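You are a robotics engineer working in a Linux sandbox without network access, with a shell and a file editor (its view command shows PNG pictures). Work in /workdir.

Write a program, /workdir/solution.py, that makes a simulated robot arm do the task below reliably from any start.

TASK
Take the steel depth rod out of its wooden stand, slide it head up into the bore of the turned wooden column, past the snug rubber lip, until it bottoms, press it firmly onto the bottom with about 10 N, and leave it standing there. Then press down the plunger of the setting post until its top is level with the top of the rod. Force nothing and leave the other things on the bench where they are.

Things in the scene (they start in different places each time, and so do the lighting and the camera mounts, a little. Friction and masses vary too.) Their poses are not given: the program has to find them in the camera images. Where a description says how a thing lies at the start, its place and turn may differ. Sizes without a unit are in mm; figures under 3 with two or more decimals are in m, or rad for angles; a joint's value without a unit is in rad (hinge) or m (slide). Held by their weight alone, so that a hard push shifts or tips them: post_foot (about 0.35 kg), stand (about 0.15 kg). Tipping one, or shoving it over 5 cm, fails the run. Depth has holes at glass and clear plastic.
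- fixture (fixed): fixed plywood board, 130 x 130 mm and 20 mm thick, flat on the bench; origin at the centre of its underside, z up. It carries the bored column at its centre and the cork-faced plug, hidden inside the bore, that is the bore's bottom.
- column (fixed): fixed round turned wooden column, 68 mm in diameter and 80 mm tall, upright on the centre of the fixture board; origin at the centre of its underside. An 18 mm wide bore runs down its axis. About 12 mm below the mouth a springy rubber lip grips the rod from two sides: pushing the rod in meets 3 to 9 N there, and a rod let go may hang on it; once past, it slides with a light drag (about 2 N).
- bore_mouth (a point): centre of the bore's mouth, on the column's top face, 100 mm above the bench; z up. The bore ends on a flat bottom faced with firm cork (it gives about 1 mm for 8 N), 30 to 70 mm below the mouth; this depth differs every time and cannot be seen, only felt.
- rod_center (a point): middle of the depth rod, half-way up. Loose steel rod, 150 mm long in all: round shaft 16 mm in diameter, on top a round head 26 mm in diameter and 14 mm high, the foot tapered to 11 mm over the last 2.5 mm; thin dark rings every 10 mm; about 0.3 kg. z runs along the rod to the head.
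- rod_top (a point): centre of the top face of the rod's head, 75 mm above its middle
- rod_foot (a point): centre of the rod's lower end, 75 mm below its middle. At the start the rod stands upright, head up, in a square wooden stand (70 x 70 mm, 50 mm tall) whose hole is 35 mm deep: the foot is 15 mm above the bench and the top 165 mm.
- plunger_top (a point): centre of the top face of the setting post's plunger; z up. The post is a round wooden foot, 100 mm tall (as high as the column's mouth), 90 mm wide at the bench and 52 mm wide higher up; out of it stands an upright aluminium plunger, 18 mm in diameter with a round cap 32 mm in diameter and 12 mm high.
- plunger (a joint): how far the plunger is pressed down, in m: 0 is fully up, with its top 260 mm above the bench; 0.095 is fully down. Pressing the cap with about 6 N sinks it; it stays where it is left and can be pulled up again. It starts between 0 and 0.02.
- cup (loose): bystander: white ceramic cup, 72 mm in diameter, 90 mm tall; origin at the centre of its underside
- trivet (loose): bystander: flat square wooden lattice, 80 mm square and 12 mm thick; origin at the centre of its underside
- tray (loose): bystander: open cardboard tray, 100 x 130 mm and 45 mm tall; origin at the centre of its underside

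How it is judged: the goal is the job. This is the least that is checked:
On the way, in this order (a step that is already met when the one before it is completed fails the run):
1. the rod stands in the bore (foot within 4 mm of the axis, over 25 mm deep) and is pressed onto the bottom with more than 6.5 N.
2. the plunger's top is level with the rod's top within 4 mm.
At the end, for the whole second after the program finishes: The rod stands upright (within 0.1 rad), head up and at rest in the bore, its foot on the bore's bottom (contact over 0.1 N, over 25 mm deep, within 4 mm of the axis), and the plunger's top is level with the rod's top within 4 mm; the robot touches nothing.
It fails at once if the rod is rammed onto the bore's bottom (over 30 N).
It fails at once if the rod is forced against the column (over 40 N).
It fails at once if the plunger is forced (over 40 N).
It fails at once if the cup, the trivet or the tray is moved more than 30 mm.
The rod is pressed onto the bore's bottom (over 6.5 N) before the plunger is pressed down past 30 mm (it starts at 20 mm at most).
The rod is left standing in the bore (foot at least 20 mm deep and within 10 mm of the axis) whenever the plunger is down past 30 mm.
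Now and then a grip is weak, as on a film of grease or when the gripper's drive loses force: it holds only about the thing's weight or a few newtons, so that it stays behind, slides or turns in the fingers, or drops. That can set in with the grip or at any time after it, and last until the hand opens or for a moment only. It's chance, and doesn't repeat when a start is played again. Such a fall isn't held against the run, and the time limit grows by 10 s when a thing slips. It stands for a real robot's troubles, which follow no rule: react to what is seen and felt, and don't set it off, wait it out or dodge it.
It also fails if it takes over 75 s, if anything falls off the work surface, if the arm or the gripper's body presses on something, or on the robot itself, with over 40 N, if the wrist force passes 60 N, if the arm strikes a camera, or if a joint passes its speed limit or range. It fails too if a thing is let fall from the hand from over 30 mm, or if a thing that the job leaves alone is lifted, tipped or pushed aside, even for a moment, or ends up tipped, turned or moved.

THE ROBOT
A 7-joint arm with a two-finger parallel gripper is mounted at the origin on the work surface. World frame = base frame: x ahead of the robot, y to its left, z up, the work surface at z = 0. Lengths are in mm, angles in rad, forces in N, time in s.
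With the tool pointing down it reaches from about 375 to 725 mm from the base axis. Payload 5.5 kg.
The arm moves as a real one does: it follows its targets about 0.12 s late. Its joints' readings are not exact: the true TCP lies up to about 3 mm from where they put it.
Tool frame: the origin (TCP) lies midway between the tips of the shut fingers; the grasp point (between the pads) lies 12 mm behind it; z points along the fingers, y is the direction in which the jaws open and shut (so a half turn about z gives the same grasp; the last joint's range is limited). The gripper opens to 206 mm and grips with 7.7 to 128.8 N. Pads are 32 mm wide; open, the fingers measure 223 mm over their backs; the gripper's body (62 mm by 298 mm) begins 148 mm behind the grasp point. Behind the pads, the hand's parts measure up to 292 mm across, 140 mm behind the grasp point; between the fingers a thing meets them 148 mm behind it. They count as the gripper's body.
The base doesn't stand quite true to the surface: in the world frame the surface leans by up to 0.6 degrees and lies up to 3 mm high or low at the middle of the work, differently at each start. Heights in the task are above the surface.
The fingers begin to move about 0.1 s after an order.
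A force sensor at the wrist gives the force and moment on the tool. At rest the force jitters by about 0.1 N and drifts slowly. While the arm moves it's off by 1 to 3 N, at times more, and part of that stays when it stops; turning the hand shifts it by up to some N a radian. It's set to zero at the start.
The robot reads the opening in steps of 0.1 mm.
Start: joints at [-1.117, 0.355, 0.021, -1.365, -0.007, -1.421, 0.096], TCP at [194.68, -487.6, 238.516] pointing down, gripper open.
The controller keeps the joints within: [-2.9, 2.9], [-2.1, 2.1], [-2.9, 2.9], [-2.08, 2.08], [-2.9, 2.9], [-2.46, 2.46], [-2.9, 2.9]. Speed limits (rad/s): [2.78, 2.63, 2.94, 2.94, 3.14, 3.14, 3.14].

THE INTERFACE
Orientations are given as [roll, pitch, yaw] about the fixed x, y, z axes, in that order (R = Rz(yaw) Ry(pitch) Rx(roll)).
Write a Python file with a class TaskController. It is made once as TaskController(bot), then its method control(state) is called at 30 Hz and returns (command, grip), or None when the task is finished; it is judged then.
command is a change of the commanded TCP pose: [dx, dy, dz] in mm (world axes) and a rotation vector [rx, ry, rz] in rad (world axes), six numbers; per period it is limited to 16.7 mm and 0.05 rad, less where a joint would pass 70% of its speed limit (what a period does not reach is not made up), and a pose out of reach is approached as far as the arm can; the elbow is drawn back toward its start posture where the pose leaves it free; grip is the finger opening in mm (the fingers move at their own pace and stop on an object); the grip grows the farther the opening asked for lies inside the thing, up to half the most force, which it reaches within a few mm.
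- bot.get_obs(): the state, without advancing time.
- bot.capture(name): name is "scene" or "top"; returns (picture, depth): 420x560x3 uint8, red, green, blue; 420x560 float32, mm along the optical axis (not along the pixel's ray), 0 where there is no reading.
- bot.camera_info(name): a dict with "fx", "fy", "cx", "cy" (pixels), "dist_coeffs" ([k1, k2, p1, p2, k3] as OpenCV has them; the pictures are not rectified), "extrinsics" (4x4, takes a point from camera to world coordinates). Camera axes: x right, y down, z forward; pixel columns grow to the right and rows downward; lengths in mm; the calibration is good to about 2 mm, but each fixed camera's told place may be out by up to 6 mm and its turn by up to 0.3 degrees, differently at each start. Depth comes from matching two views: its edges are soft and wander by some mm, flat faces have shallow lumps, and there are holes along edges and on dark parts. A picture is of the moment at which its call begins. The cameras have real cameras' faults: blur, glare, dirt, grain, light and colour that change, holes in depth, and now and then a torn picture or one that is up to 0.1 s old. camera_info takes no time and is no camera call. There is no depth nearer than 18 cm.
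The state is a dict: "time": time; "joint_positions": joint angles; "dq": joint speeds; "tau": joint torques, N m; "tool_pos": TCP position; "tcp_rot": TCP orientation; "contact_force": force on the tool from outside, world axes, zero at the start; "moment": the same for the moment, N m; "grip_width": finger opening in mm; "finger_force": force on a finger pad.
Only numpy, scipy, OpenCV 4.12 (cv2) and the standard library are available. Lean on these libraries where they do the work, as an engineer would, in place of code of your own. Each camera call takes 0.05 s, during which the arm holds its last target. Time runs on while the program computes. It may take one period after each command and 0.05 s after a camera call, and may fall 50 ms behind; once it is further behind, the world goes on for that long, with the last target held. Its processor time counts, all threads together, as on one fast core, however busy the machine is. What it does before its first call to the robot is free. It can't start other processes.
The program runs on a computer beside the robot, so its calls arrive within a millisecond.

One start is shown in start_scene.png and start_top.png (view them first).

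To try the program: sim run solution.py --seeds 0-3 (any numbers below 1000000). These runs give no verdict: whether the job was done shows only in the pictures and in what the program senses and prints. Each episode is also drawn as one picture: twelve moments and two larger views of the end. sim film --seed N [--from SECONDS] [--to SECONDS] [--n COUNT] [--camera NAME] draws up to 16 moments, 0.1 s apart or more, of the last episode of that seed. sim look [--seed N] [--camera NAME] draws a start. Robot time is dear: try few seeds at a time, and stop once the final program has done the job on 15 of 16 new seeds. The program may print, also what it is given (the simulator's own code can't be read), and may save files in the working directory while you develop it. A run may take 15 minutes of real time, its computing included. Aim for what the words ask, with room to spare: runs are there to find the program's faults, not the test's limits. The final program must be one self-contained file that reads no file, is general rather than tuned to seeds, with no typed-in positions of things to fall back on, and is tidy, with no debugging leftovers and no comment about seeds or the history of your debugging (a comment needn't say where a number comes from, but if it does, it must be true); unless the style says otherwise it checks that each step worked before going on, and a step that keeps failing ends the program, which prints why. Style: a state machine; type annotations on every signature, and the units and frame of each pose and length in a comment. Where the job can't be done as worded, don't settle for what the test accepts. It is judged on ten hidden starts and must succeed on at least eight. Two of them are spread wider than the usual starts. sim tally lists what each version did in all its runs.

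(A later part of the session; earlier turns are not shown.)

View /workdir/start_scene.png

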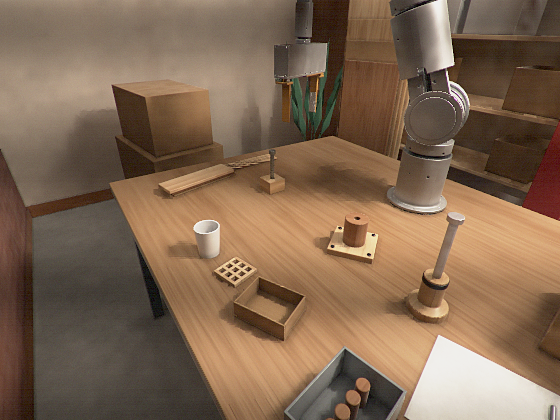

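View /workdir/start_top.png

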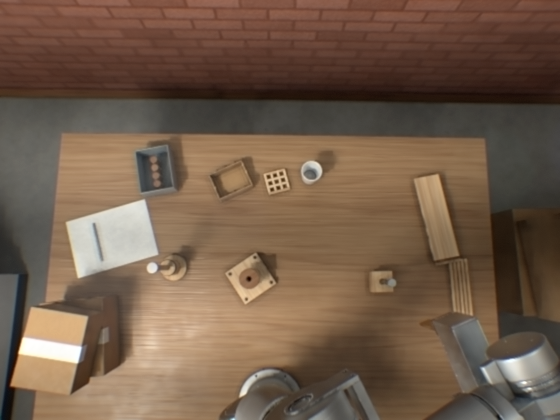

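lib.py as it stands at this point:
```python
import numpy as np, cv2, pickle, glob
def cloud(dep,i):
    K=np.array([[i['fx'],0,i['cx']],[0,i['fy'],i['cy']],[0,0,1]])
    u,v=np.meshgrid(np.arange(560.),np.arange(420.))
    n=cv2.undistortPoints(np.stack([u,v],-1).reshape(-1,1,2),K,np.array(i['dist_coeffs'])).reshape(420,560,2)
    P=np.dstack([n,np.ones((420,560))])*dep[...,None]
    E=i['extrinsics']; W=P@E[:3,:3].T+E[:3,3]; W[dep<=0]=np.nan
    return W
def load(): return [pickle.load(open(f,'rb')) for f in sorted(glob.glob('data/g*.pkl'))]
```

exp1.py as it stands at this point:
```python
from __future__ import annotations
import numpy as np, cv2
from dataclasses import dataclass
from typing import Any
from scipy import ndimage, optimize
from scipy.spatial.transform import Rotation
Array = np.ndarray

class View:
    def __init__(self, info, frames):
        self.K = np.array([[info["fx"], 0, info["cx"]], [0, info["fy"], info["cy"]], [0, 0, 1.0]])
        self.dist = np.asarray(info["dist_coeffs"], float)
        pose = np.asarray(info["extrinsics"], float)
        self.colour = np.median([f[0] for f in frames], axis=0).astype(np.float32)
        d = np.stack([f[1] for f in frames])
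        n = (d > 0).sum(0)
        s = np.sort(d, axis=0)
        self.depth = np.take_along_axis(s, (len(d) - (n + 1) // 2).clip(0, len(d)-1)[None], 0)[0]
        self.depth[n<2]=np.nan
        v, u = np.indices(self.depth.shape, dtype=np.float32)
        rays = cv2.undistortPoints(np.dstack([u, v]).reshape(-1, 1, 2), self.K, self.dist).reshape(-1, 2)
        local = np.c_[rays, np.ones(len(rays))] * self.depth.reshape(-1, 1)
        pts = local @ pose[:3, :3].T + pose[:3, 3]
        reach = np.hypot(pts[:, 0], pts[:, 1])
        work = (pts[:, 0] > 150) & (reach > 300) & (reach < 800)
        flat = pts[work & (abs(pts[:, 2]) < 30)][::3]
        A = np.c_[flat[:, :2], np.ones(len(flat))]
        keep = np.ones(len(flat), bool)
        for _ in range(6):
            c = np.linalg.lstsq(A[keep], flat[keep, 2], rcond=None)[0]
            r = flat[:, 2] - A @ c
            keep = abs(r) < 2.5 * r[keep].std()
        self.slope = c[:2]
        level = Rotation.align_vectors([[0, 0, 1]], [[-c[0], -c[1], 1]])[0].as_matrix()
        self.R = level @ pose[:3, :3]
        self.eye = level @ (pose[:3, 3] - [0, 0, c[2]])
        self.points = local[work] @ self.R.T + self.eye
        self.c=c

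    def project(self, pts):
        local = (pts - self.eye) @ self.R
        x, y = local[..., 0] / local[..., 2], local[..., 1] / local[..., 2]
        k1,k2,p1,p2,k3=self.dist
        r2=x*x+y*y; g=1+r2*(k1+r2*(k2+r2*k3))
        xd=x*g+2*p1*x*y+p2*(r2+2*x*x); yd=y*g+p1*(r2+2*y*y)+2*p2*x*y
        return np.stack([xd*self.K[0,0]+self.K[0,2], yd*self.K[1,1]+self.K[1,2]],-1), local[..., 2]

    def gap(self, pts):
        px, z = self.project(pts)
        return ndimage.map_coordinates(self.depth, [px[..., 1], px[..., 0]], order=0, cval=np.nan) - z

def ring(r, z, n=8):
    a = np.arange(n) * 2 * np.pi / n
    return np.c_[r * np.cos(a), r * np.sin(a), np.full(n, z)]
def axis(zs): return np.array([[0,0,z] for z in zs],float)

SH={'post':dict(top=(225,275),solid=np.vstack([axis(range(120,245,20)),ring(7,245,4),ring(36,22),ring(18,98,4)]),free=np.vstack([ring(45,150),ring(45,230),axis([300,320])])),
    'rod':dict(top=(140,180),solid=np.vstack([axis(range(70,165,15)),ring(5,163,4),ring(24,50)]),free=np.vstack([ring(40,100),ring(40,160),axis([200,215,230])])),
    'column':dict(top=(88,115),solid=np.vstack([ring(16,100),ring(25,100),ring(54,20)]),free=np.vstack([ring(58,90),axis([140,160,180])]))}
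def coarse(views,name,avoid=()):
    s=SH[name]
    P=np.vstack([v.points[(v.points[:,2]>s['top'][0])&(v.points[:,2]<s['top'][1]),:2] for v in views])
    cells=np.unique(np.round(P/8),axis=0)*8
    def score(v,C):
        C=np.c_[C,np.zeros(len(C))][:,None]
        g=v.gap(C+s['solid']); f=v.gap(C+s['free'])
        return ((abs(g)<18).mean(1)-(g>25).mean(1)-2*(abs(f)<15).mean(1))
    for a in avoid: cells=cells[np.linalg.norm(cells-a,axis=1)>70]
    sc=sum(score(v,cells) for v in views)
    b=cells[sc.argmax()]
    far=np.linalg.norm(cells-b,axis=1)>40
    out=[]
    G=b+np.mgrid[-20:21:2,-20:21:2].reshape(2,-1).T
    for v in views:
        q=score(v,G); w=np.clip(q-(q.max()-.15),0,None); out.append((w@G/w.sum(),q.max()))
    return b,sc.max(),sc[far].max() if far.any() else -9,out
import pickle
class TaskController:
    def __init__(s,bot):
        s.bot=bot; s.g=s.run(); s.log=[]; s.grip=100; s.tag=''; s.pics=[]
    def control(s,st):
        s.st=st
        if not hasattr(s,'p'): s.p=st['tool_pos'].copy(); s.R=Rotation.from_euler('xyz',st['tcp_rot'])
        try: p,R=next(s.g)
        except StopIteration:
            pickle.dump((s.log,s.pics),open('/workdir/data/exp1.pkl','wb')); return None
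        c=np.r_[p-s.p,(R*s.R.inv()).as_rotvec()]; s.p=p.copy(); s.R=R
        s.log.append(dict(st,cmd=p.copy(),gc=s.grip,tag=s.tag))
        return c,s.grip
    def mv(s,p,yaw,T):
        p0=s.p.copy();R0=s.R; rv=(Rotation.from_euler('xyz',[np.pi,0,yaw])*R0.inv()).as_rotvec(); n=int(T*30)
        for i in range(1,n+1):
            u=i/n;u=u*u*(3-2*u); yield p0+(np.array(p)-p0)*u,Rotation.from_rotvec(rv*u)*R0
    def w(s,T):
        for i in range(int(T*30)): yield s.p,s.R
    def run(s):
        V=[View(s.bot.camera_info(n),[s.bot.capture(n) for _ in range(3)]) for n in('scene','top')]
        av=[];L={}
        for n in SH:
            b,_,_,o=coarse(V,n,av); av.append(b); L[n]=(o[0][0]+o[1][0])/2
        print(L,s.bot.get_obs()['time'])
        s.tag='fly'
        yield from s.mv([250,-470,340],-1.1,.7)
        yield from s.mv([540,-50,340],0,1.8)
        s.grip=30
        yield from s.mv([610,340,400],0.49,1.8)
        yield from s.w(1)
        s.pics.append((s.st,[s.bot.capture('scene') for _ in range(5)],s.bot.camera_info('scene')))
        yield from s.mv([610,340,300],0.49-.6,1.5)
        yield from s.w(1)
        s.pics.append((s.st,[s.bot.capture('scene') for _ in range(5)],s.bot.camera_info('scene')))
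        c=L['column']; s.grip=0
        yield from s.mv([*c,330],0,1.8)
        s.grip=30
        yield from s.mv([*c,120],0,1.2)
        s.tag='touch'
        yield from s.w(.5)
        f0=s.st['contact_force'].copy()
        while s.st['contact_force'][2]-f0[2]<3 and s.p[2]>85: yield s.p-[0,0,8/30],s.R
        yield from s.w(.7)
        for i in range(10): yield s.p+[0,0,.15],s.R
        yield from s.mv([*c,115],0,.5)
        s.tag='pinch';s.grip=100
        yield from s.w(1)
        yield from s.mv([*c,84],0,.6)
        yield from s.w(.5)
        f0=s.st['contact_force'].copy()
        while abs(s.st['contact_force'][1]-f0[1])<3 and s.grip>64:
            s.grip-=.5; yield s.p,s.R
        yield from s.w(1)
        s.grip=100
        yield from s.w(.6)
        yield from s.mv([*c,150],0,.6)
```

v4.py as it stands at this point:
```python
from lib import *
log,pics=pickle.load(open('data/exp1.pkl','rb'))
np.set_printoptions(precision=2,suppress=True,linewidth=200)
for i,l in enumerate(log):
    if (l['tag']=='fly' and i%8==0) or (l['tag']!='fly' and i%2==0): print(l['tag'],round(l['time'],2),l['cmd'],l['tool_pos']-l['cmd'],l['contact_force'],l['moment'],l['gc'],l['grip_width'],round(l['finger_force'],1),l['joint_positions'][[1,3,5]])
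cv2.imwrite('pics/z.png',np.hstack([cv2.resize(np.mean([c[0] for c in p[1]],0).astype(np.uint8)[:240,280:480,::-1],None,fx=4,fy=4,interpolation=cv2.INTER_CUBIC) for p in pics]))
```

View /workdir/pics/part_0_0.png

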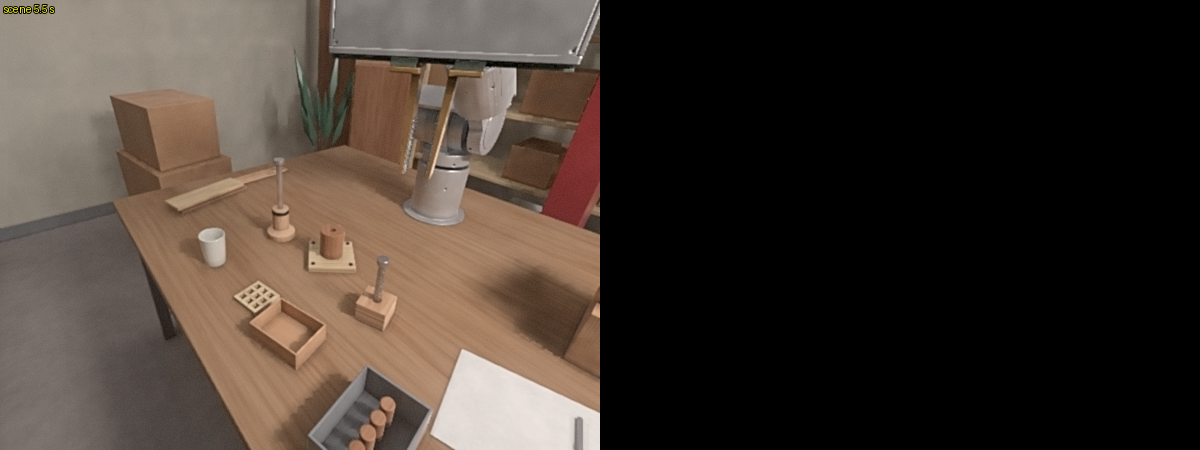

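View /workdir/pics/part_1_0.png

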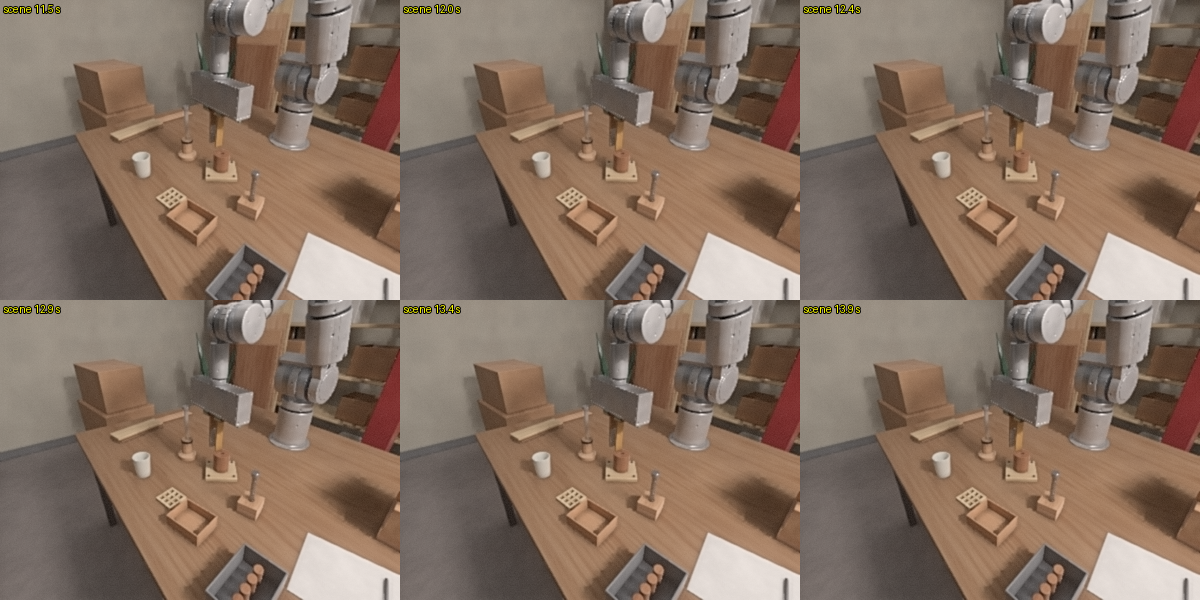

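```bash
cd /workdir; python3 - <<'E'
s=open('exp1.py').read()
s=s.replace("        return c,s.grip\n","        pickle.dump(s.log[-1],s.f); s.f.flush()\n        return c,s.grip\n")
s=s.replace("s.pics=[]","s.pics=[]; s.f=open('/workdir/data/exp1.log','wb')")
s=s.replace("""        c=L['column']; s.grip=0
        yield from s.mv([*c,330],0,1.8)
""","""        pickle.dump(s.pics,open('/workdir/data/exp1.pics','wb'))
        s.p=s.st['tool_pos'].copy(); s.R=Rotation.from_euler('xyz',s.st['tcp_rot'])
        c=L['column']; s.grip=0
        yield from s.mv([*c,300],0,2)
""").replace("[*c,120],0,1.2","[*c,110],0,1.8").replace("8/30]","3/30]").replace("f0[2]<3 ","f0[2]<1.5 ").replace("s.grip-=.5","s.grip-=.3").replace("s.grip=100\n        yield from s.w(1)\n        yield from s.mv([*c,84],0,.6)","s.grip=95\n        yield from s.w(1)\n        yield from s.mv([*c,84],0,.6)").replace("abs(s.st['contact_force'][1]-f0[1])<3","abs(s.st['contact_force'][1]-f0[1])<1.5")
open('exp1.py','w').write(s)
E
sim run exp1.py --seeds 0; cat >> lib.py <<'E'
def rd(f):
    f=open(f,'rb'); o=[]
    while True:
        try: o.append(pickle.load(f))
        except Exception: return o
E
cat > v4.py <<'E'
from lib import *
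log=rd('data/exp1.log'); pics=pickle.load(open('data/exp1.pics','rb'))
np.set_printoptions(precision=2,suppress=True,linewidth=200)
for i,l in enumerate(log):
    if (l['tag']=='fly' and i%8==0) or (l['tag']!='fly' and i%2==0): print(l['tag'][0],round(l['time'],2),l['cmd'],l['tool_pos']-l['cmd'],l['contact_force'],l['moment'],round(l['gc'],1),round(l['grip_width'],1),round(l['finger_force'],1),l['joint_positions'][[1,3,5]] if l['tag']=='fly' else '')
cv2.imwrite('pics/z.png',np.hstack([cv2.resize(np.mean([c[0] for c in p[1]],0).astype(np.uint8)[:240,300:480,::-1],None,fx=4,fy=4,interpolation=cv2.INTER_CUBIC) for p in pics]))
E
python3 v4.py
```

View /workdir/pics/z.png

```text
seed 0: ran (23.92 s, 0.06 s of it while the program computed)
  peaks (forces smoothed over 0.04 s; joint_speed as a share of its limit): {'wrist_N': 10.59, 'joint_speed': 0.73}
  printed:
    {'post': array([ 548.94260234, -186.25046295]), 'rod': array([571.06377683, 232.72888298]), 'column': array([507.63567323,   6.1942734 ])} 0.3583
seed 0 drawn, picture: /workdir/pics/film_9_0.png
1 run
f 0.0 [ 194.92 -487.1   238.77] [-0.37 -0.11 -0.67] [0. 0. 0.] [-0. -0. -0.] 100 205.7 0.0 [ 0.36 -1.37 -1.42]
f 0.62 [ 216.38 -480.44  278.21] [-19.    -1.94 -30.49] [-2.29  0.44 -2.68] [ 0.02  0.18 -0.02] 100 173.8 0.0 [ 0.35 -1.34 -1.46]
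f 0.89 [ 244.73 -471.64  330.32] [-15.11  -5.18 -26.84] [-0.33 -0.3  -0.58] [ 0.01 -0.01  0.01] 100 107.2 0.0 [ 0.34 -1.2  -1.6 ]
f 1.16 [ 254.54 -463.43  340.  ] [-2.7 -9.8  3.4] [ 0.44 -0.39  2.42] [-0.03 -0.07 -0.  ] 100 100.0 0.0 [ 0.34 -1.09 -1.7 ]
f 1.43 [ 286.6 -417.   340. ] [-24.1  -28.39  -3.28] [-1.85 -1.24 -1.83] [-0.13  0.15  0.  ] 100 100.0 0.0 [ 0.32 -1.14 -1.7 ]
f 1.69 [ 339.87 -339.84  340.  ] [-33.19 -42.11  -1.14] [-2.06 -1.12 -0.55] [-0.1   0.11  0.  ] 100 100.0 0.0 [ 0.25 -1.23 -1.67]
f 1.96 [ 403.05 -248.34  340.  ] [-37.46 -47.27  -1.06] [-1.61 -1.29 -0.27] [-0.03  0.09  0.01] 100 100.0 0.0 [ 0.19 -1.31 -1.66]
f 2.23 [ 464.81 -158.89  340.  ] [-36.1  -44.39  -0.48] [-4.03 -0.55  0.14] [0.   0.13 0.02] 100 100.0 0.0 [ 0.18 -1.32 -1.65]
f 2.49 [513.85 -87.88 340.  ] [-26.46 -32.67   0.81] [-4.15 -0.51 -0.79] [0.01 0.09 0.03] 100 100.0 0.0 [ 0.22 -1.27 -1.67]
f 2.76 [538.84 -51.69 340.  ] [-11.57 -11.28   0.45] [-2.52  0.61 -0.94] [0.06 0.05 0.05] 100 100.0 0.0 [ 0.28 -1.19 -1.7 ]
f 3.02 [542.4  -36.63 342.06] [-1.79 -8.9  -1.45] [-3.75 -2.09 -0.43] [-0.12  0.1   0.03] 30 91.3 0.0 [ 0.31 -1.15 -1.71]
f 3.29 [551.68  15.05 350.01] [ -6.83 -35.19  -3.99] [-4.43 -3.15 -0.47] [-0.21  0.17  0.03] 30 33.2 0.0 [ 0.32 -1.11 -1.73]
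f 3.56 [565.39  91.45 361.76] [ -8.73 -46.88  -5.57] [-4.02 -3.97 -0.72] [-0.15  0.16  0.04] 30 30.0 0.0 [ 0.36 -1.04 -1.78]
f 3.83 [580.81 177.37 374.98] [ -9.02 -50.26  -5.67] [-3.8  -2.8  -0.06] [-0.1   0.15  0.03] 30 30.0 0.0 [ 0.43 -0.89 -1.87]
f 4.09 [595.21 257.57 387.32] [ -7.87 -47.09  -4.23] [-4.59 -2.52 -0.16] [-0.01  0.16  0.04] 30 30.0 0.0 [ 0.57 -0.62 -2.02]
f 4.36 [605.85 316.86 396.44] [ -6.04 -46.25  -9.77] [-4.18 -1.61 -2.15] [0.05 0.09 0.06] 30 30.0 0.0 [ 0.72 -0.31 -2.22]
f 4.62 [610. 340. 400.] [-12.38 -59.83 -13.12] [-4.61 -4.76  0.26] [-0.25  0.14  0.05] 30 30.0 0.0 [ 0.75 -0.4  -2.32]
f 4.89 [610. 340. 400.] [-13.14 -49.43 -17.29] [-5.17 -2.93  1.14] [-0.07  0.19  0.04] 30 30.0 0.0 [ 0.8  -0.41 -2.37]
f 5.16 [610. 340. 400.] [-11.23 -55.7  -17.74] [-5.41 -3.55 -0.51] [-0.1   0.15  0.05] 30 30.0 0.0 [ 0.8  -0.41 -2.37]
f 5.42 [610. 340. 400.] [-10.65 -56.8  -15.95] [-4.98 -3.43 -0.21] [-0.11  0.15  0.05] 30 30.0 0.0 [ 0.8  -0.42 -2.37]
f 5.94 [610.   340.   399.42] [-10.84 -56.   -15.  ] [-4.84 -3.3  -0.4 ] [-0.09  0.14  0.05] 30 30.0 0.0 [ 0.8  -0.42 -2.37]
f 6.21 [610.   340.   387.38] [-12.92 -54.87  -7.38] [-4.89 -4.35  0.39] [-0.19  0.1   0.05] 30 30.0 0.0 [ 0.75 -0.47 -2.29]
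f 6.47 [610.  340.  364.8] [-12.53 -57.8   -1.16] [-5.27 -2.31  0.37] [-0.03  0.14  0.04] 30 30.0 0.0 [ 0.69 -0.62 -2.15]
f 6.74 [610.   340.   338.43] [-11.95 -59.21  -0.23] [-5.23 -1.65  0.33] [0.02 0.17 0.04] 30 30.0 0.0 [ 0.65 -0.74 -2.02]
f 7.01 [610. 340. 315.] [-10.57 -62.69  -2.77] [-4.3  -2.09 -0.12] [-0.05  0.11  0.03] 30 30.0 0.0 [ 0.62 -0.82 -1.91]
f 7.28 [610.   340.   301.27] [-11.04 -62.37  -9.02] [-3.82 -1.46 -0.79] [-0.04  0.09  0.02] 30 30.0 0.0 [ 0.61 -0.87 -1.84]
f 7.54 [610. 340. 300.] [-12.31 -61.15 -15.93] [-3.63 -0.69 -0.75] [-0.03  0.1   0.02] 30 30.0 0.0 [ 0.61 -0.87 -1.81]
f 7.81 [610. 340. 300.] [-10.87 -56.41 -12.27] [-3.54 -0.88  0.12] [-0.02  0.11  0.02] 30 30.0 0.0 [ 0.61 -0.85 -1.8 ]
f 8.07 [610. 340. 300.] [-11.17 -56.09 -15.05] [-3.5  -0.77 -0.31] [-0.04  0.1   0.03] 30 30.0 0.0 [ 0.62 -0.83 -1.8 ]
f 8.34 [610. 340. 300.] [-10.93 -56.   -15.42] [-3.87 -1.05  0.27] [-0.03  0.09  0.03] 30 30.0 0.0 [ 0.62 -0.82 -1.8 ]
f 8.86 [595.63 273.55 285.16] [ 3.5  10.84 -1.54] [-3.87 -0.01 -0.09] [0.06 0.1  0.04] 0 14.1 0.0 [ 0.63 -0.81 -1.79]
f 9.12 [584.79 240.6  286.99] [ 4.83 23.53 -3.72] [-3.94 -0.39  0.35] [0.04 0.12 0.04] 0 0.4 0.0 [ 0.58 -0.88 -1.75]
f 9.39 [569.06 192.84 289.64] [ 7.36 29.67 -2.98] [-4.7  -1.04  0.3 ] [-0.01  0.1   0.03] 0 0.4 0.0 [ 0.51 -0.99 -1.69]
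f 9.66 [551.07 138.16 292.68] [ 8.25 31.84 -2.98] [-3.48 -2.11  0.32] [-0.04  0.11  0.02] 0 0.4 0.0 [ 0.43 -1.11 -1.64]
f 9.93 [533.4   84.47 295.66] [ 7.93 30.04 -2.68] [-4.2  -1.27 -0.54] [-0.08  0.13  0.05] 0 0.4 0.0 [ 0.36 -1.2  -1.6 ]
f 10.19 [518.65  39.67 298.14] [ 6.25 24.09 -2.21] [-4.65 -1.06  0.12] [-0.11  0.14  0.04] 0 0.4 0.0 [ 0.31 -1.27 -1.58]
f 10.46 [509.43  11.66 299.7 ] [ 3.16 13.88 -1.58] [-4.2  -1.9  -0.65] [-0.13  0.15  0.04] 0 0.4 0.0 [ 0.28 -1.3  -1.57]
f 10.72 [507.64   6.19 298.31] [-0.02  1.11  1.3 ] [-4.4  -2.62  0.44] [-0.16  0.17  0.04] 30 0.4 0.0 [ 0.27 -1.31 -1.57]
f 10.99 [507.64   6.19 279.56] [ 1.49 -1.83 14.29] [-4.02 -1.79  0.2 ] [-0.1   0.13  0.02] 30 29.1 0.0 [ 0.27 -1.33 -1.54]
f 11.26 [507.64   6.19 245.99] [-0.12 -0.2  19.57] [-4.76 -2.17  0.26] [-0.07  0.15  0.04] 30 30.0 0.0 [ 0.28 -1.39 -1.47]
f 11.53 [507.64   6.19 205.  ] [-0.5  -0.1  22.23] [-4.46 -1.75 -0.33] [-0.07  0.15  0.03] 30 30.0 0.0 [ 0.3  -1.47 -1.37]
f 11.79 [507.64   6.19 164.01] [-0.92 -0.13 21.23] [-4.36 -1.92 -0.26] [-0.08  0.14  0.03] 30 30.0 0.0 [ 0.33 -1.55 -1.26]
f 12.06 [507.64   6.19 130.44] [-1.32 -0.16 16.2 ] [-4.17 -1.09 -0.84] [-0.07  0.15  0.03] 30 30.0 0.0 [ 0.36 -1.62 -1.17]
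f 12.32 [507.64   6.19 111.69] [-0.87 -0.07  7.38] [-4.45 -1.08 -0.46] [-0.07  0.14  0.04] 30 30.0 0.0 [ 0.39 -1.66 -1.1 ]
t 12.46 [507.64   6.19 110.  ] [-0.47 -0.    1.8 ] [-4.52 -1.42 -0.7 ] [-0.08  0.13  0.04] 30 30.0 0.0 
t 12.53 [507.64   6.19 110.  ] [-0.44 -0.    0.16] [-4.05 -1.42 -0.82] [-0.09  0.14  0.03] 30 30.0 0.0 
t 12.59 [507.64   6.19 110.  ] [-0.42 -0.02 -0.27] [-4.05 -1.41 -0.41] [-0.08  0.14  0.04] 30 30.0 0.0 
t 12.66 [507.64   6.19 110.  ] [-0.6  -0.05 -0.27] [-3.7  -1.48  0.22] [-0.08  0.12  0.04] 30 30.0 0.0 
t 12.72 [507.64   6.19 110.  ] [-0.85 -0.08 -0.21] [-4.03 -1.43  0.03] [-0.08  0.14  0.03] 30 30.0 0.0 
t 12.79 [507.64   6.19 110.  ] [-1.14 -0.12 -0.27] [-3.81 -1.27  0.  ] [-0.07  0.12  0.03] 30 30.0 0.0 
t 12.86 [507.64   6.19 110.  ] [-1.53 -0.16 -0.55] [-4.   -1.63 -0.12] [-0.07  0.14  0.03] 30 30.0 0.0 
t 12.93 [507.64   6.19 110.  ] [-1.87 -0.18 -0.86] [-4.14 -1.79 -0.18] [-0.09  0.15  0.03] 30 30.0 0.0 
t 12.99 [507.64   6.19 109.8 ] [-1.69 -0.16 -0.71] [-4.09 -1.95  0.05] [-0.09  0.15  0.04] 30 30.0 0.0 
t 13.06 [507.64   6.19 109.6 ] [-1.12 -0.09 -0.32] [-3.83 -1.74  0.01] [-0.07  0.13  0.04] 30 30.0 0.0 
t 13.12 [507.64   6.19 109.4 ] [-0.62 -0.04  0.04] [-3.93 -1.69  0.28] [-0.08  0.14  0.03] 30 30.0 0.0 
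t 13.19 [507.64   6.19 109.2 ] [-0.47 -0.02  0.22] [-3.87 -1.56  0.12] [-0.07  0.13  0.04] 30 30.0 0.0 
t 13.26 [507.64   6.19 109.  ] [-0.23  0.01  0.25] [-4.   -1.77 -0.08] [-0.08  0.13  0.04] 30 30.0 0.0 
t 13.32 [507.64   6.19 108.8 ] [-0.19  0.01  0.22] [-4.3  -2.03 -0.13] [-0.08  0.14  0.02] 30 30.0 0.0 
t 13.39 [507.64   6.19 108.6 ] [-0.23  0.01  0.21] [-4.2  -1.86  0.08] [-0.09  0.15  0.05] 30 30.0 0.0 
t 13.46 [507.64   6.19 108.4 ] [-0.19  0.01  0.22] [-4.58 -1.65 -0.05] [-0.08  0.15  0.03] 30 30.0 0.0 
t 13.53 [507.64   6.19 108.2 ] [-0.11  0.02  0.26] [-4.5  -1.71  0.12] [-0.08  0.15  0.05] 30 30.0 0.0 
t 13.59 [507.64   6.19 108.  ] [-0.05  0.03  0.29] [-4.43 -1.7  -0.09] [-0.08  0.15  0.03] 30 30.0 0.0 
t 13.66 [507.64   6.19 107.8 ] [-0.01  0.03  0.31] [-4.33 -1.94 -0.06] [-0.08  0.16  0.05] 30 30.0 0.0 
t 13.72 [507.64   6.19 107.6 ] [-0.01  0.03  0.31] [-4.65 -1.91 -0.15] [-0.09  0.16  0.05] 30 30.0 0.0 
t 13.79 [507.64   6.19 107.4 ] [-0.01  0.03  0.31] [-4.48 -1.88 -0.04] [-0.07  0.16  0.03] 30 30.0 0.0 
t 13.86 [507.64   6.19 107.2 ] [-0.02  0.03  0.31] [-4.51 -1.84 -0.02] [-0.09  0.14  0.03] 30 30.0 0.0 
t 13.93 [507.64   6.19 107.  ] [-0.01  0.03  0.32] [-4.39 -1.84  0.17] [-0.08  0.15  0.03] 30 30.0 0.0 
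t 13.99 [507.64   6.19 106.8 ] [-0.    0.03  0.32] [-4.55 -1.67  0.23] [-0.07  0.16  0.03] 30 30.0 0.0 
t 14.06 [507.64   6.19 106.6 ] [0.01 0.04 0.32] [-4.51 -1.41  0.05] [-0.07  0.15  0.05] 30 30.0 0.0 
t 14.12 [507.64   6.19 106.4 ] [0.01 0.03 0.32] [-4.53 -1.51 -0.07] [-0.08  0.16  0.03] 30 30.0 0.0 
t 14.19 [507.64   6.19 106.2 ] [0.01 0.03 0.32] [-4.47 -1.72  0.  ] [-0.08  0.15  0.04] 30 30.0 0.0 
t 14.26 [507.64   6.19 106.  ] [0.01 0.03 0.32] [-4.57 -1.64 -0.05] [-0.07  0.15  0.04] 30 30.0 0.0 
t 14.32 [507.64   6.19 105.8 ] [0.01 0.03 0.33] [-4.4  -1.51 -0.03] [-0.06  0.16  0.04] 30 30.0 0.0 
t 14.39 [507.64   6.19 105.6 ] [0.01 0.03 0.32] [-4.51 -1.65 -0.03] [-0.07  0.16  0.03] 30 30.0 0.0 
t 14.46 [507.64   6.19 105.4 ] [0.   0.03 0.32] [-4.38 -1.83  0.01] [-0.08  0.16  0.04] 30 30.0 0.0 
t 14.53 [507.64   6.19 105.2 ] [0.01 0.03 0.33] [-4.52 -1.72  0.29] [-0.08  0.14  0.03] 30 30.0 0.0 
t 14.59 [507.64   6.19 105.  ] [0.01 0.04 0.33] [-4.45 -1.64 -0.2 ] [-0.08  0.16  0.04] 30 30.0 0.0 
t 14.66 [507.64   6.19 104.8 ] [0.   0.03 0.32] [-4.61 -1.8  -0.18] [-0.1   0.16  0.03] 30 30.0 0.0 
t 14.72 [507.64   6.19 104.6 ] [0.01 0.03 0.32] [-4.5  -1.83 -0.16] [-0.07  0.15  0.04] 30 30.0 0.0 
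t 14.79 [507.64   6.19 104.4 ] [0.01 0.03 0.33] [-4.42 -1.81 -0.15] [-0.07  0.14  0.03] 30 30.0 0.0 
t 14.86 [507.64   6.19 104.2 ] [0.01 0.03 0.32] [-4.49 -1.85 -0.13] [-0.09  0.14  0.04] 30 30.0 0.0 
t 14.93 [507.64   6.19 104.  ] [0.01 0.03 0.32] [-4.17 -1.89 -0.2 ] [-0.09  0.16  0.04] 30 30.0 0.0 
t 14.99 [507.64   6.19 103.8 ] [0.01 0.03 0.33] [-4.2  -1.72 -0.1 ] [-0.08  0.15  0.03] 30 30.0 0.0 
t 15.06 [507.64   6.19 103.6 ] [0.02 0.03 0.33] [-4.39 -1.53 -0.03] [-0.09  0.16  0.04] 30 30.0 0.0 
t 15.12 [507.64   6.19 103.4 ] [0.03 0.04 0.33] [-4.57 -1.71  0.03] [-0.08  0.15  0.04] 30 30.0 0.0 
t 15.19 [507.64   6.19 103.2 ] [0.05 0.04 0.35] [-4.35 -1.63  0.1 ] [-0.07  0.15  0.03] 30 30.0 0.0 
t 15.26 [507.64   6.19 103.1 ] [0.06 0.04 0.26] [-5.16 -1.76  3.68] [0.04 0.38 0.05] 30 30.0 1.9 
t 15.32 [507.64   6.19 103.1 ] [0.07 0.04 0.23] [-6.47 -1.28  9.08] [0.26 0.83 0.07] 30 30.0 4.6 
t 15.39 [507.64   6.19 103.1 ] [0.06 0.03 0.24] [-5.85 -1.41  7.57] [0.23 0.62 0.05] 30 30.0 3.8 
t 15.46 [507.64   6.19 103.1 ] [0.06 0.03 0.24] [-5.84 -1.37  7.51] [0.19 0.66 0.07] 30 30.0 3.7 
t 15.53 [507.64   6.19 103.1 ] [0.07 0.04 0.24] [-6.41 -1.44  8.03] [0.22 0.77 0.08] 30 30.0 4.1 
t 15.59 [507.64   6.19 103.1 ] [0.07 0.03 0.24] [-6.78 -1.43  8.44] [0.23 0.86 0.08] 30 30.0 4.1 
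t 15.66 [507.64   6.19 103.1 ] [0.07 0.04 0.24] [-6.69 -1.38  8.34] [0.24 0.91 0.07] 30 30.0 4.3 
t 15.72 [507.64   6.19 103.1 ] [0.07 0.03 0.24] [-7.08 -1.44  8.87] [0.24 0.99 0.07] 30 30.0 4.4 
t 15.79 [507.64   6.19 103.1 ] [0.07 0.04 0.24] [-7.14 -1.27  9.13] [0.25 1.07 0.09] 30 30.0 4.6 
t 15.86 [507.64   6.19 103.1 ] [0.08 0.03 0.24] [-7.55 -1.37  9.4 ] [0.26 1.15 0.08] 30 30.0 4.7 
t 15.93 [507.64   6.19 103.1 ] [0.07 0.04 0.23] [-7.76 -1.26  9.61] [0.27 1.21 0.09] 30 30.0 4.9 
t 15.99 [507.64   6.19 103.4 ] [ 0.08  0.04 -0.07] [-8.09 -1.31 10.1 ] [0.27 1.28 0.09] 30 30.0 5.0 
t 16.06 [507.64   6.19 103.7 ] [ 0.08  0.04 -0.35] [-8.12 -1.55  7.65] [0.18 1.37 0.1 ] 30 30.0 3.9 
t 16.12 [507.64   6.19 104.  ] [ 0.09  0.03 -0.63] [-7.82 -1.76  2.89] [-0.01  1.18  0.1 ] 30 30.0 1.6 
t 16.19 [507.64   6.19 104.3 ] [ 0.32  0.05 -0.8 ] [-4.12 -1.87 -0.17] [-0.08  0.15  0.04] 30 30.0 0.0 
t 16.26 [507.64   6.19 104.6 ] [ 0.75  0.11 -0.85] [-4.38 -1.81  0.01] [-0.08  0.17  0.04] 30 30.0 0.0 
t 16.32 [507.64   6.19 105.11] [ 1.24  0.16 -1.06] [-4.59 -1.85  0.07] [-0.07  0.16  0.04] 30 30.0 0.0 
t 16.39 [507.64   6.19 106.42] [ 1.64  0.19 -2.13] [-4.77 -1.95  0.09] [-0.08  0.16  0.03] 30 30.0 0.0 
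t 16.46 [507.64   6.19 108.26] [ 2.03  0.21 -3.68] [-3.75 -1.83 -0.08] [-0.07  0.09  0.03] 30 30.0 0.0 
t 16.52 [507.64   6.19 110.32] [ 1.24  0.13 -5.22] [-4.28 -1.51 -0.21] [-0.08  0.15  0.03] 30 30.0 0.0 
t 16.59 [507.64   6.19 112.3 ] [ 0.12  0.01 -6.37] [-4.61 -1.75 -0.48] [-0.08  0.16  0.04] 30 30.0 0.0 
t 16.66 [507.64   6.19 113.92] [-0.39 -0.03 -6.66] [-4.58 -1.51 -0.69] [-0.07  0.17  0.03] 30 30.0 0.0 
t 16.73 [507.64   6.19 114.87] [-0.32 -0.01 -5.48] [-4.37 -1.17 -0.77] [-0.08  0.15  0.04] 30 30.0 0.0 
p 16.79 [507.64   6.19 115.  ] [ 0.09  0.02 -3.18] [-4.23 -1.79 -0.59] [-0.09  0.14  0.03] 95 30.0 0.0 
p 16.86 [507.64   6.19 115.  ] [ 0.55  0.06 -1.22] [-3.94 -1.77  0.38] [-0.07  0.14  0.04] 95 30.0 0.0 
p 16.93 [507.64   6.19 115.  ] [ 0.72  0.06 -0.24] [-3.69 -1.85  0.27] [-0.06  0.12  0.03] 95 32.9 0.0 
p 16.99 [507.64   6.19 115.  ] [ 0.58  0.06 -0.  ] [-4.09 -2.05 -0.04] [-0.08  0.14  0.04] 95 45.9 0.0 
p 17.06 [507.64   6.19 115.  ] [0.45 0.07 0.01] [-4.04 -1.75  0.07] [-0.06  0.14  0.03] 95 61.9 0.0 
p 17.12 [507.64   6.19 115.  ] [0.35 0.08 0.02] [-4.05 -1.85  0.18] [-0.06  0.13  0.05] 95 78.6 0.0 
p 17.19 [507.64   6.19 115.  ] [0.27 0.07 0.04] [-4.07 -1.94  0.  ] [-0.08  0.14  0.04] 95 90.8 0.0 
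p 17.26 [507.64   6.19 115.  ] [0.2  0.06 0.05] [-4.08 -1.9  -0.07] [-0.08  0.14  0.03] 95 93.9 0.0 
p 17.32 [507.64   6.19 115.  ] [0.14 0.05 0.06] [-4.17 -1.95 -0.32] [-0.11  0.15  0.03] 95 94.8 0.0 
p 17.39 [507.64   6.19 115.  ] [0.08 0.05 0.07] [-3.93 -2.18 -0.07] [-0.09  0.15  0.02] 95 95.0 0.0 
p 17.46 [507.64   6.19 115.  ] [0.03 0.04 0.09] [-4.17 -1.99 -0.24] [-0.1   0.15  0.02] 95 95.0 0.0 
p 17.52 [507.64   6.19 115.  ] [-0.02  0.03  0.1 ] [-4.26 -2.03 -0.15] [-0.08  0.15  0.03] 95 95.0 0.0 
p 17.59 [507.64   6.19 115.  ] [-0.07  0.03  0.11] [-4.13 -1.97 -0.35] [-0.11  0.15  0.04] 95 95.0 0.0 
p 17.66 [507.64   6.19 115.  ] [-0.11  0.02  0.12] [-4.32 -2.06 -0.33] [-0.11  0.15  0.03] 95 95.0 0.0 
p 17.73 [507.64   6.19 115.  ] [-0.15  0.02  0.14] [-4.44 -1.99 -0.51] [-0.09  0.14  0.02] 95 95.0 0.0 
p 17.79 [507.64   6.19 114.72] [-0.2   0.01  0.42] [-4.35 -2.06 -0.4 ] [-0.1   0.15  0.04] 95 95.0 0.0 
p 17.86 [507.64   6.19 112.7 ] [-0.13  0.02  2.51] [-4.21 -1.81 -0.6 ] [-0.11  0.15  0.04] 95 95.0 0.0 
p 17.93 [507.64   6.19 109.15] [-0.11  0.04  6.1 ] [-4.32 -1.92 -0.41] [-0.1   0.14  0.04] 95 95.0 0.0 
p 17.99 [507.64   6.19 104.58] [-0.05  0.09 10.61] [-5.67 -1.86  0.23] [-0.12  0.31  0.04] 95 95.0 0.0 
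p 18.06 [507.64   6.19  99.5 ] [ 2.25  0.3  14.23] [-3.95 -1.54  1.3 ] [-0.07  0.12  0.03] 95 95.0 0.0 
p 18.12 [507.64   6.19  94.42] [ 3.74  0.42 15.03] [-3.39 -1.51  0.78] [-0.07  0.04  0.03] 95 95.0 0.0 
p 18.19 [507.64   6.19  89.85] [ 2.48  0.32 13.16] [-4.77 -2.63 -0.19] [-0.08  0.14  0.02] 95 95.0 0.0 
p 18.26 [507.64   6.19  86.3 ] [0.28 0.13 9.76] [-4.65 -1.95 -0.61] [-0.09  0.17  0.03] 95 95.0 0.0 
p 18.32 [507.64   6.19  84.28] [-1.29 -0.02  5.76] [-4.3  -2.03 -0.5 ] [-0.09  0.19  0.03] 95 95.0 0.0 
p 18.39 [507.64   6.19  84.  ] [-1.84 -0.11  1.76] [-4.37 -1.75 -0.55] [-0.08  0.16  0.03] 95 95.0 0.0 
p 18.46 [507.64   6.19  84.  ] [-1.7  -0.12 -0.49] [-4.38 -1.88 -0.74] [-0.09  0.14  0.03] 95 95.0 0.0 
p 18.52 [507.64   6.19  84.  ] [-1.19 -0.08 -0.9 ] [-4.19 -1.79  0.28] [-0.05  0.14  0.03] 95 95.0 0.0 
p 18.59 [507.64   6.19  84.  ] [-0.97 -0.09 -0.88] [-4.16 -1.68  0.48] [-0.07  0.13  0.03] 95 95.0 0.0 
p 18.66 [507.64   6.19  84.  ] [-0.93 -0.09 -0.87] [-4.04 -1.7  -0.03] [-0.08  0.13  0.03] 95 95.0 0.0 
p 18.73 [507.64   6.19  84.  ] [-0.91 -0.08 -0.86] [-4.25 -1.6   0.25] [-0.08  0.14  0.04] 95 95.0 0.0 
p 18.79 [507.64   6.19  84.  ] [-0.9  -0.08 -0.85] [-4.11 -1.78  0.23] [-0.08  0.15  0.04] 95 95.0 0.0 
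p 18.86 [507.64   6.19  84.  ] [-0.92 -0.08 -0.84] [-4.18 -1.57  0.28] [-0.09  0.13  0.03] 95 95.0 0.0 
p 18.93 [507.64   6.19  84.  ] [-0.95 -0.07 -0.83] [-4.21 -1.77  0.21] [-0.08  0.14  0.03] 94.4 95.0 0.0 
p 18.99 [507.64   6.19  84.  ] [-0.97 -0.08 -0.81] [-4.17 -1.88  0.15] [-0.09  0.13  0.04] 93.8 95.0 0.0 
p 19.06 [507.64   6.19  84.  ] [-1.   -0.08 -0.8 ] [-4.23 -1.86  0.33] [-0.08  0.15  0.04] 93.2 94.7 0.0 
p 19.12 [507.64   6.19  84.  ] [-1.02 -0.08 -0.79] [-4.04 -1.91  0.27] [-0.09  0.13  0.02] 92.6 94.1 0.0 
p 19.19 [507.64   6.19  84.  ] [-1.05 -0.08 -0.78] [-4.16 -1.72  0.09] [-0.09  0.14  0.02] 92.0 93.5 0.0 
p 19.26 [507.64   6.19  84.  ] [-1.08 -0.08 -0.77] [-4.16 -1.64  0.17] [-0.07  0.13  0.04] 91.4 92.9 0.0 
p 19.32 [507.64   6.19  84.  ] [-1.11 -0.09 -0.76] [-4.09 -1.59  0.03] [-0.09  0.15  0.04] 90.8 92.3 0.0 
p 19.39 [507.64   6.19  84.  ] [-1.13 -0.09 -0.74] [-4.34 -1.64  0.06] [-0.07  0.17  0.05] 90.2 91.7 0.0 
p 19.46 [507.64   6.19  84.  ] [-0.88 -0.06 -0.61] [-4.23 -1.65  0.12] [-0.09  0.13  0.03] 89.6 91.1 0.0 
p 19.52 [507.64   6.19  84.  ] [-0.51 -0.03 -0.41] [-3.89 -1.85  0.05] [-0.08  0.13  0.03] 89.0 90.6 0.0 
p 19.59 [507.64   6.19  84.  ] [-0.21  0.01 -0.25] [-3.87 -1.37  0.1 ] [-0.07  0.13  0.03] 88.4 90.0 0.0 
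p 19.66 [507.64   6.19  84.  ] [-0.06  0.03 -0.16] [-4.02 -1.17  0.28] [-0.06  0.13  0.04] 87.8 89.2 0.0 
p 19.73 [507.64   6.19  84.  ] [-0.02  0.02 -0.12] [-3.96 -1.41  0.33] [-0.07  0.13  0.03] 87.2 88.6 0.0 
p 19.79 [507.64   6.19  84.  ] [-0.02  0.03 -0.11] [-4.07 -1.31  0.33] [-0.07  0.14  0.02] 86.6 88.1 0.0 
p 19.86 [507.64   6.19  84.  ] [-0.01  0.03 -0.08] [-3.92 -1.45  0.36] [-0.08  0.15  0.04] 86.0 87.5 0.0 
p 19.93 [507.64   6.19  84.  ] [ 0.03  0.03 -0.04] [-3.91 -1.48  0.31] [-0.08  0.13  0.03] 85.4 86.9 0.0 
p 19.99 [507.64   6.19  84.  ] [ 0.08  0.04 -0.  ] [-3.8  -1.38  0.3 ] [-0.06  0.14  0.02] 84.8 86.3 0.0 
p 20.06 [507.64   6.19  84.  ] [0.12 0.05 0.03] [-3.82 -1.47  0.3 ] [-0.06  0.13  0.03] 84.2 85.7 0.0 
p 20.12 [507.64   6.19  84.  ] [0.15 0.05 0.06] [-4.1  -1.35  0.32] [-0.06  0.13  0.03] 83.6 85.1 0.0 
p 20.19 [507.64   6.19  84.  ] [0.17 0.06 0.09] [-3.87 -1.36  0.36] [-0.06  0.14  0.03] 83.0 84.5 0.0 
p 20.26 [507.64   6.19  84.  ] [0.18 0.06 0.12] [-3.89 -1.23  0.32] [-0.06  0.13  0.04] 82.4 83.9 0.0 
p 20.32 [507.64   6.19  84.  ] [0.2  0.05 0.14] [-3.88 -1.32  0.22] [-0.07  0.13  0.04] 81.8 83.3 0.0 
p 20.39 [507.64   6.19  84.  ] [0.21 0.02 0.16] [-4.01 -2.76  0.16] [-0.43  0.16  0.04] 81.2 82.8 0.6 
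p 20.46 [507.64   6.19  84.  ] [ 0.19 -0.19  0.19] [-3.33 -4.96 -1.49] [-1.   -0.03  0.08] 81.2 82.2 1.7 
p 20.52 [507.64   6.19  84.  ] [ 0.17 -0.44  0.22] [-2.09 -6.59 -3.13] [-1.38 -0.37  0.12] 81.2 81.6 2.4 
p 20.59 [507.64   6.19  84.  ] [ 0.16 -0.56  0.24] [-1.43 -6.17 -3.78] [-1.25 -0.5   0.13] 81.2 81.3 2.3 
p 20.66 [507.64   6.19  84.  ] [ 0.16 -0.58  0.24] [-1.64 -6.41 -4.14] [-1.36 -0.52  0.14] 81.2 81.3 2.5 
p 20.73 [507.64   6.19  84.  ] [ 0.16 -0.59  0.24] [-1.79 -5.65 -3.93] [-1.17 -0.5   0.15] 81.2 81.3 2.2 
p 20.79 [507.64   6.19  84.  ] [ 0.16 -0.63  0.25] [-1.93 -5.21 -3.28] [-0.98 -0.4   0.12] 81.2 81.3 1.8 
p 20.86 [507.64   6.19  84.  ] [ 0.15 -0.57  0.26] [-1.8  -7.14 -4.36] [-1.49 -0.46  0.14] 81.2 81.3 2.8 
p 20.93 [507.64   6.19  84.  ] [ 0.19 -0.57  0.3 ] [-3.45 -7.08 -5.62] [-1.5  -0.04  0.07] 81.2 81.3 2.9 
p 20.99 [507.64   6.19  84.  ] [ 0.19 -0.58  0.32] [-3.33 -6.65 -5.06] [-1.36 -0.04  0.09] 81.2 81.3 2.6 
p 21.06 [507.64   6.19  84.  ] [ 0.18 -0.58  0.33] [-3.09 -6.93 -5.48] [-1.41 -0.11  0.08] 81.2 81.3 2.7 
p 21.12 [507.64   6.19  84.  ] [ 0.17 -0.58  0.33] [-3.31 -6.71 -4.91] [-1.38 -0.09  0.09] 81.2 81.3 2.6 
p 21.19 [507.64   6.19  84.  ] [ 0.17 -0.59  0.35] [-3.09 -6.47 -5.01] [-1.3  -0.08  0.09] 81.2 81.3 2.5 
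p 21.26 [507.64   6.19  84.  ] [ 0.15 -0.59  0.35] [-3.28 -6.37 -4.61] [-1.29 -0.06  0.09] 81.2 81.3 2.4 
p 21.32 [507.64   6.19  84.  ] [ 0.14 -0.54  0.35] [-2.49 -7.94 -5.24] [-1.73 -0.29  0.12] 81.2 81.3 3.3 
p 21.39 [507.64   6.19  84.  ] [ 0.14 -0.56  0.36] [-2.65 -7.16 -5.16] [-1.5  -0.3   0.12] 81.2 81.3 2.9 
p 21.46 [507.64   6.19  84.  ] [ 0.18 -0.56  0.4 ] [-3.83 -7.2  -6.79] [-1.55  0.06  0.07] 100 81.3 3.0 
p 21.52 [507.64   6.19  84.  ] [ 0.18 -0.55  0.4 ] [-3.58 -6.96 -5.87] [-1.52  0.01  0.07] 100 81.3 2.9 
p 21.59 [507.64   6.19  84.  ] [0.3  0.06 0.44] [-3.66 -1.01 -0.13] [-0.01  0.11  0.04] 100 90.0 0.0 
p 21.66 [507.64   6.19  84.  ] [0.53 0.4  0.55] [-4.08 -1.36 -0.35] [-0.08  0.15  0.03] 100 97.5 0.0 
p 21.73 [507.64   6.19  84.  ] [0.68 0.53 0.61] [-3.86 -1.48 -0.1 ] [-0.07  0.13  0.04] 100 99.4 0.0 
p 21.79 [507.64   6.19  84.  ] [0.69 0.58 0.62] [-3.92 -1.28 -0.28] [-0.08  0.15  0.03] 100 99.8 0.0 
p 21.86 [507.64   6.19  84.  ] [0.66 0.58 0.56] [-4.01 -1.67 -0.15] [-0.08  0.15  0.03] 100 100.0 0.0 
p 21.93 [507.64   6.19  84.  ] [0.56 0.56 0.35] [-4.   -1.41  0.03] [-0.08  0.14  0.04] 100 100.0 0.0 
p 21.99 [507.64   6.19  84.  ] [0.45 0.55 0.13] [-4.07 -1.55 -0.1 ] [-0.06  0.13  0.04] 100 100.0 0.0 
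p 22.06 [507.64   6.19  86.26] [ 0.38  0.54 -2.28] [-4.14 -1.4  -0.09] [-0.08  0.15  0.04] 100 100.0 0.0 
p 22.12 [507.64   6.19  92.33] [ 0.39  0.54 -8.36] [-4.55 -1.58 -0.36] [-0.07  0.18  0.03] 100 100.0 0.0 
p 22.19 [507.64   6.19 101.11] [  0.67   0.59 -16.56] [-2.89 -1.22 -1.55] [-0.06  0.01  0.03] 100 100.0 0.0 
p 22.26 [507.64   6.19 111.52] [ -1.53   0.54 -23.82] [-4.88 -1.82 -2.15] [-0.09  0.16  0.05] 100 100.0 0.0 
p 22.32 [507.64   6.19 122.48] [ -2.74   0.71 -27.15] [-4.56 -1.42 -2.12] [-0.1   0.2   0.02] 100 100.0 0.0 
p 22.39 [507.64   6.19 132.89] [ -1.71   1.17 -26.66] [-4.62 -1.12 -1.12] [-0.08  0.13  0.04] 100 100.0 0.0 
p 22.46 [507.64   6.19 141.67] [ -0.31   1.67 -23.45] [-4.41 -1.08  0.06] [-0.07  0.12  0.05] 100 100.0 0.0 
p 22.52 [507.64   6.19 147.74] [  0.73   1.93 -18.07] [-4.1  -1.33  0.68] [-0.06  0.12  0.03] 100 100.0 0.0 
p 22.59 [507.64   6.19 150.  ] [  1.6    1.7  -10.58] [-4.9  -1.55  1.61] [-0.08  0.15  0.04] 100 100.0 0.0
```

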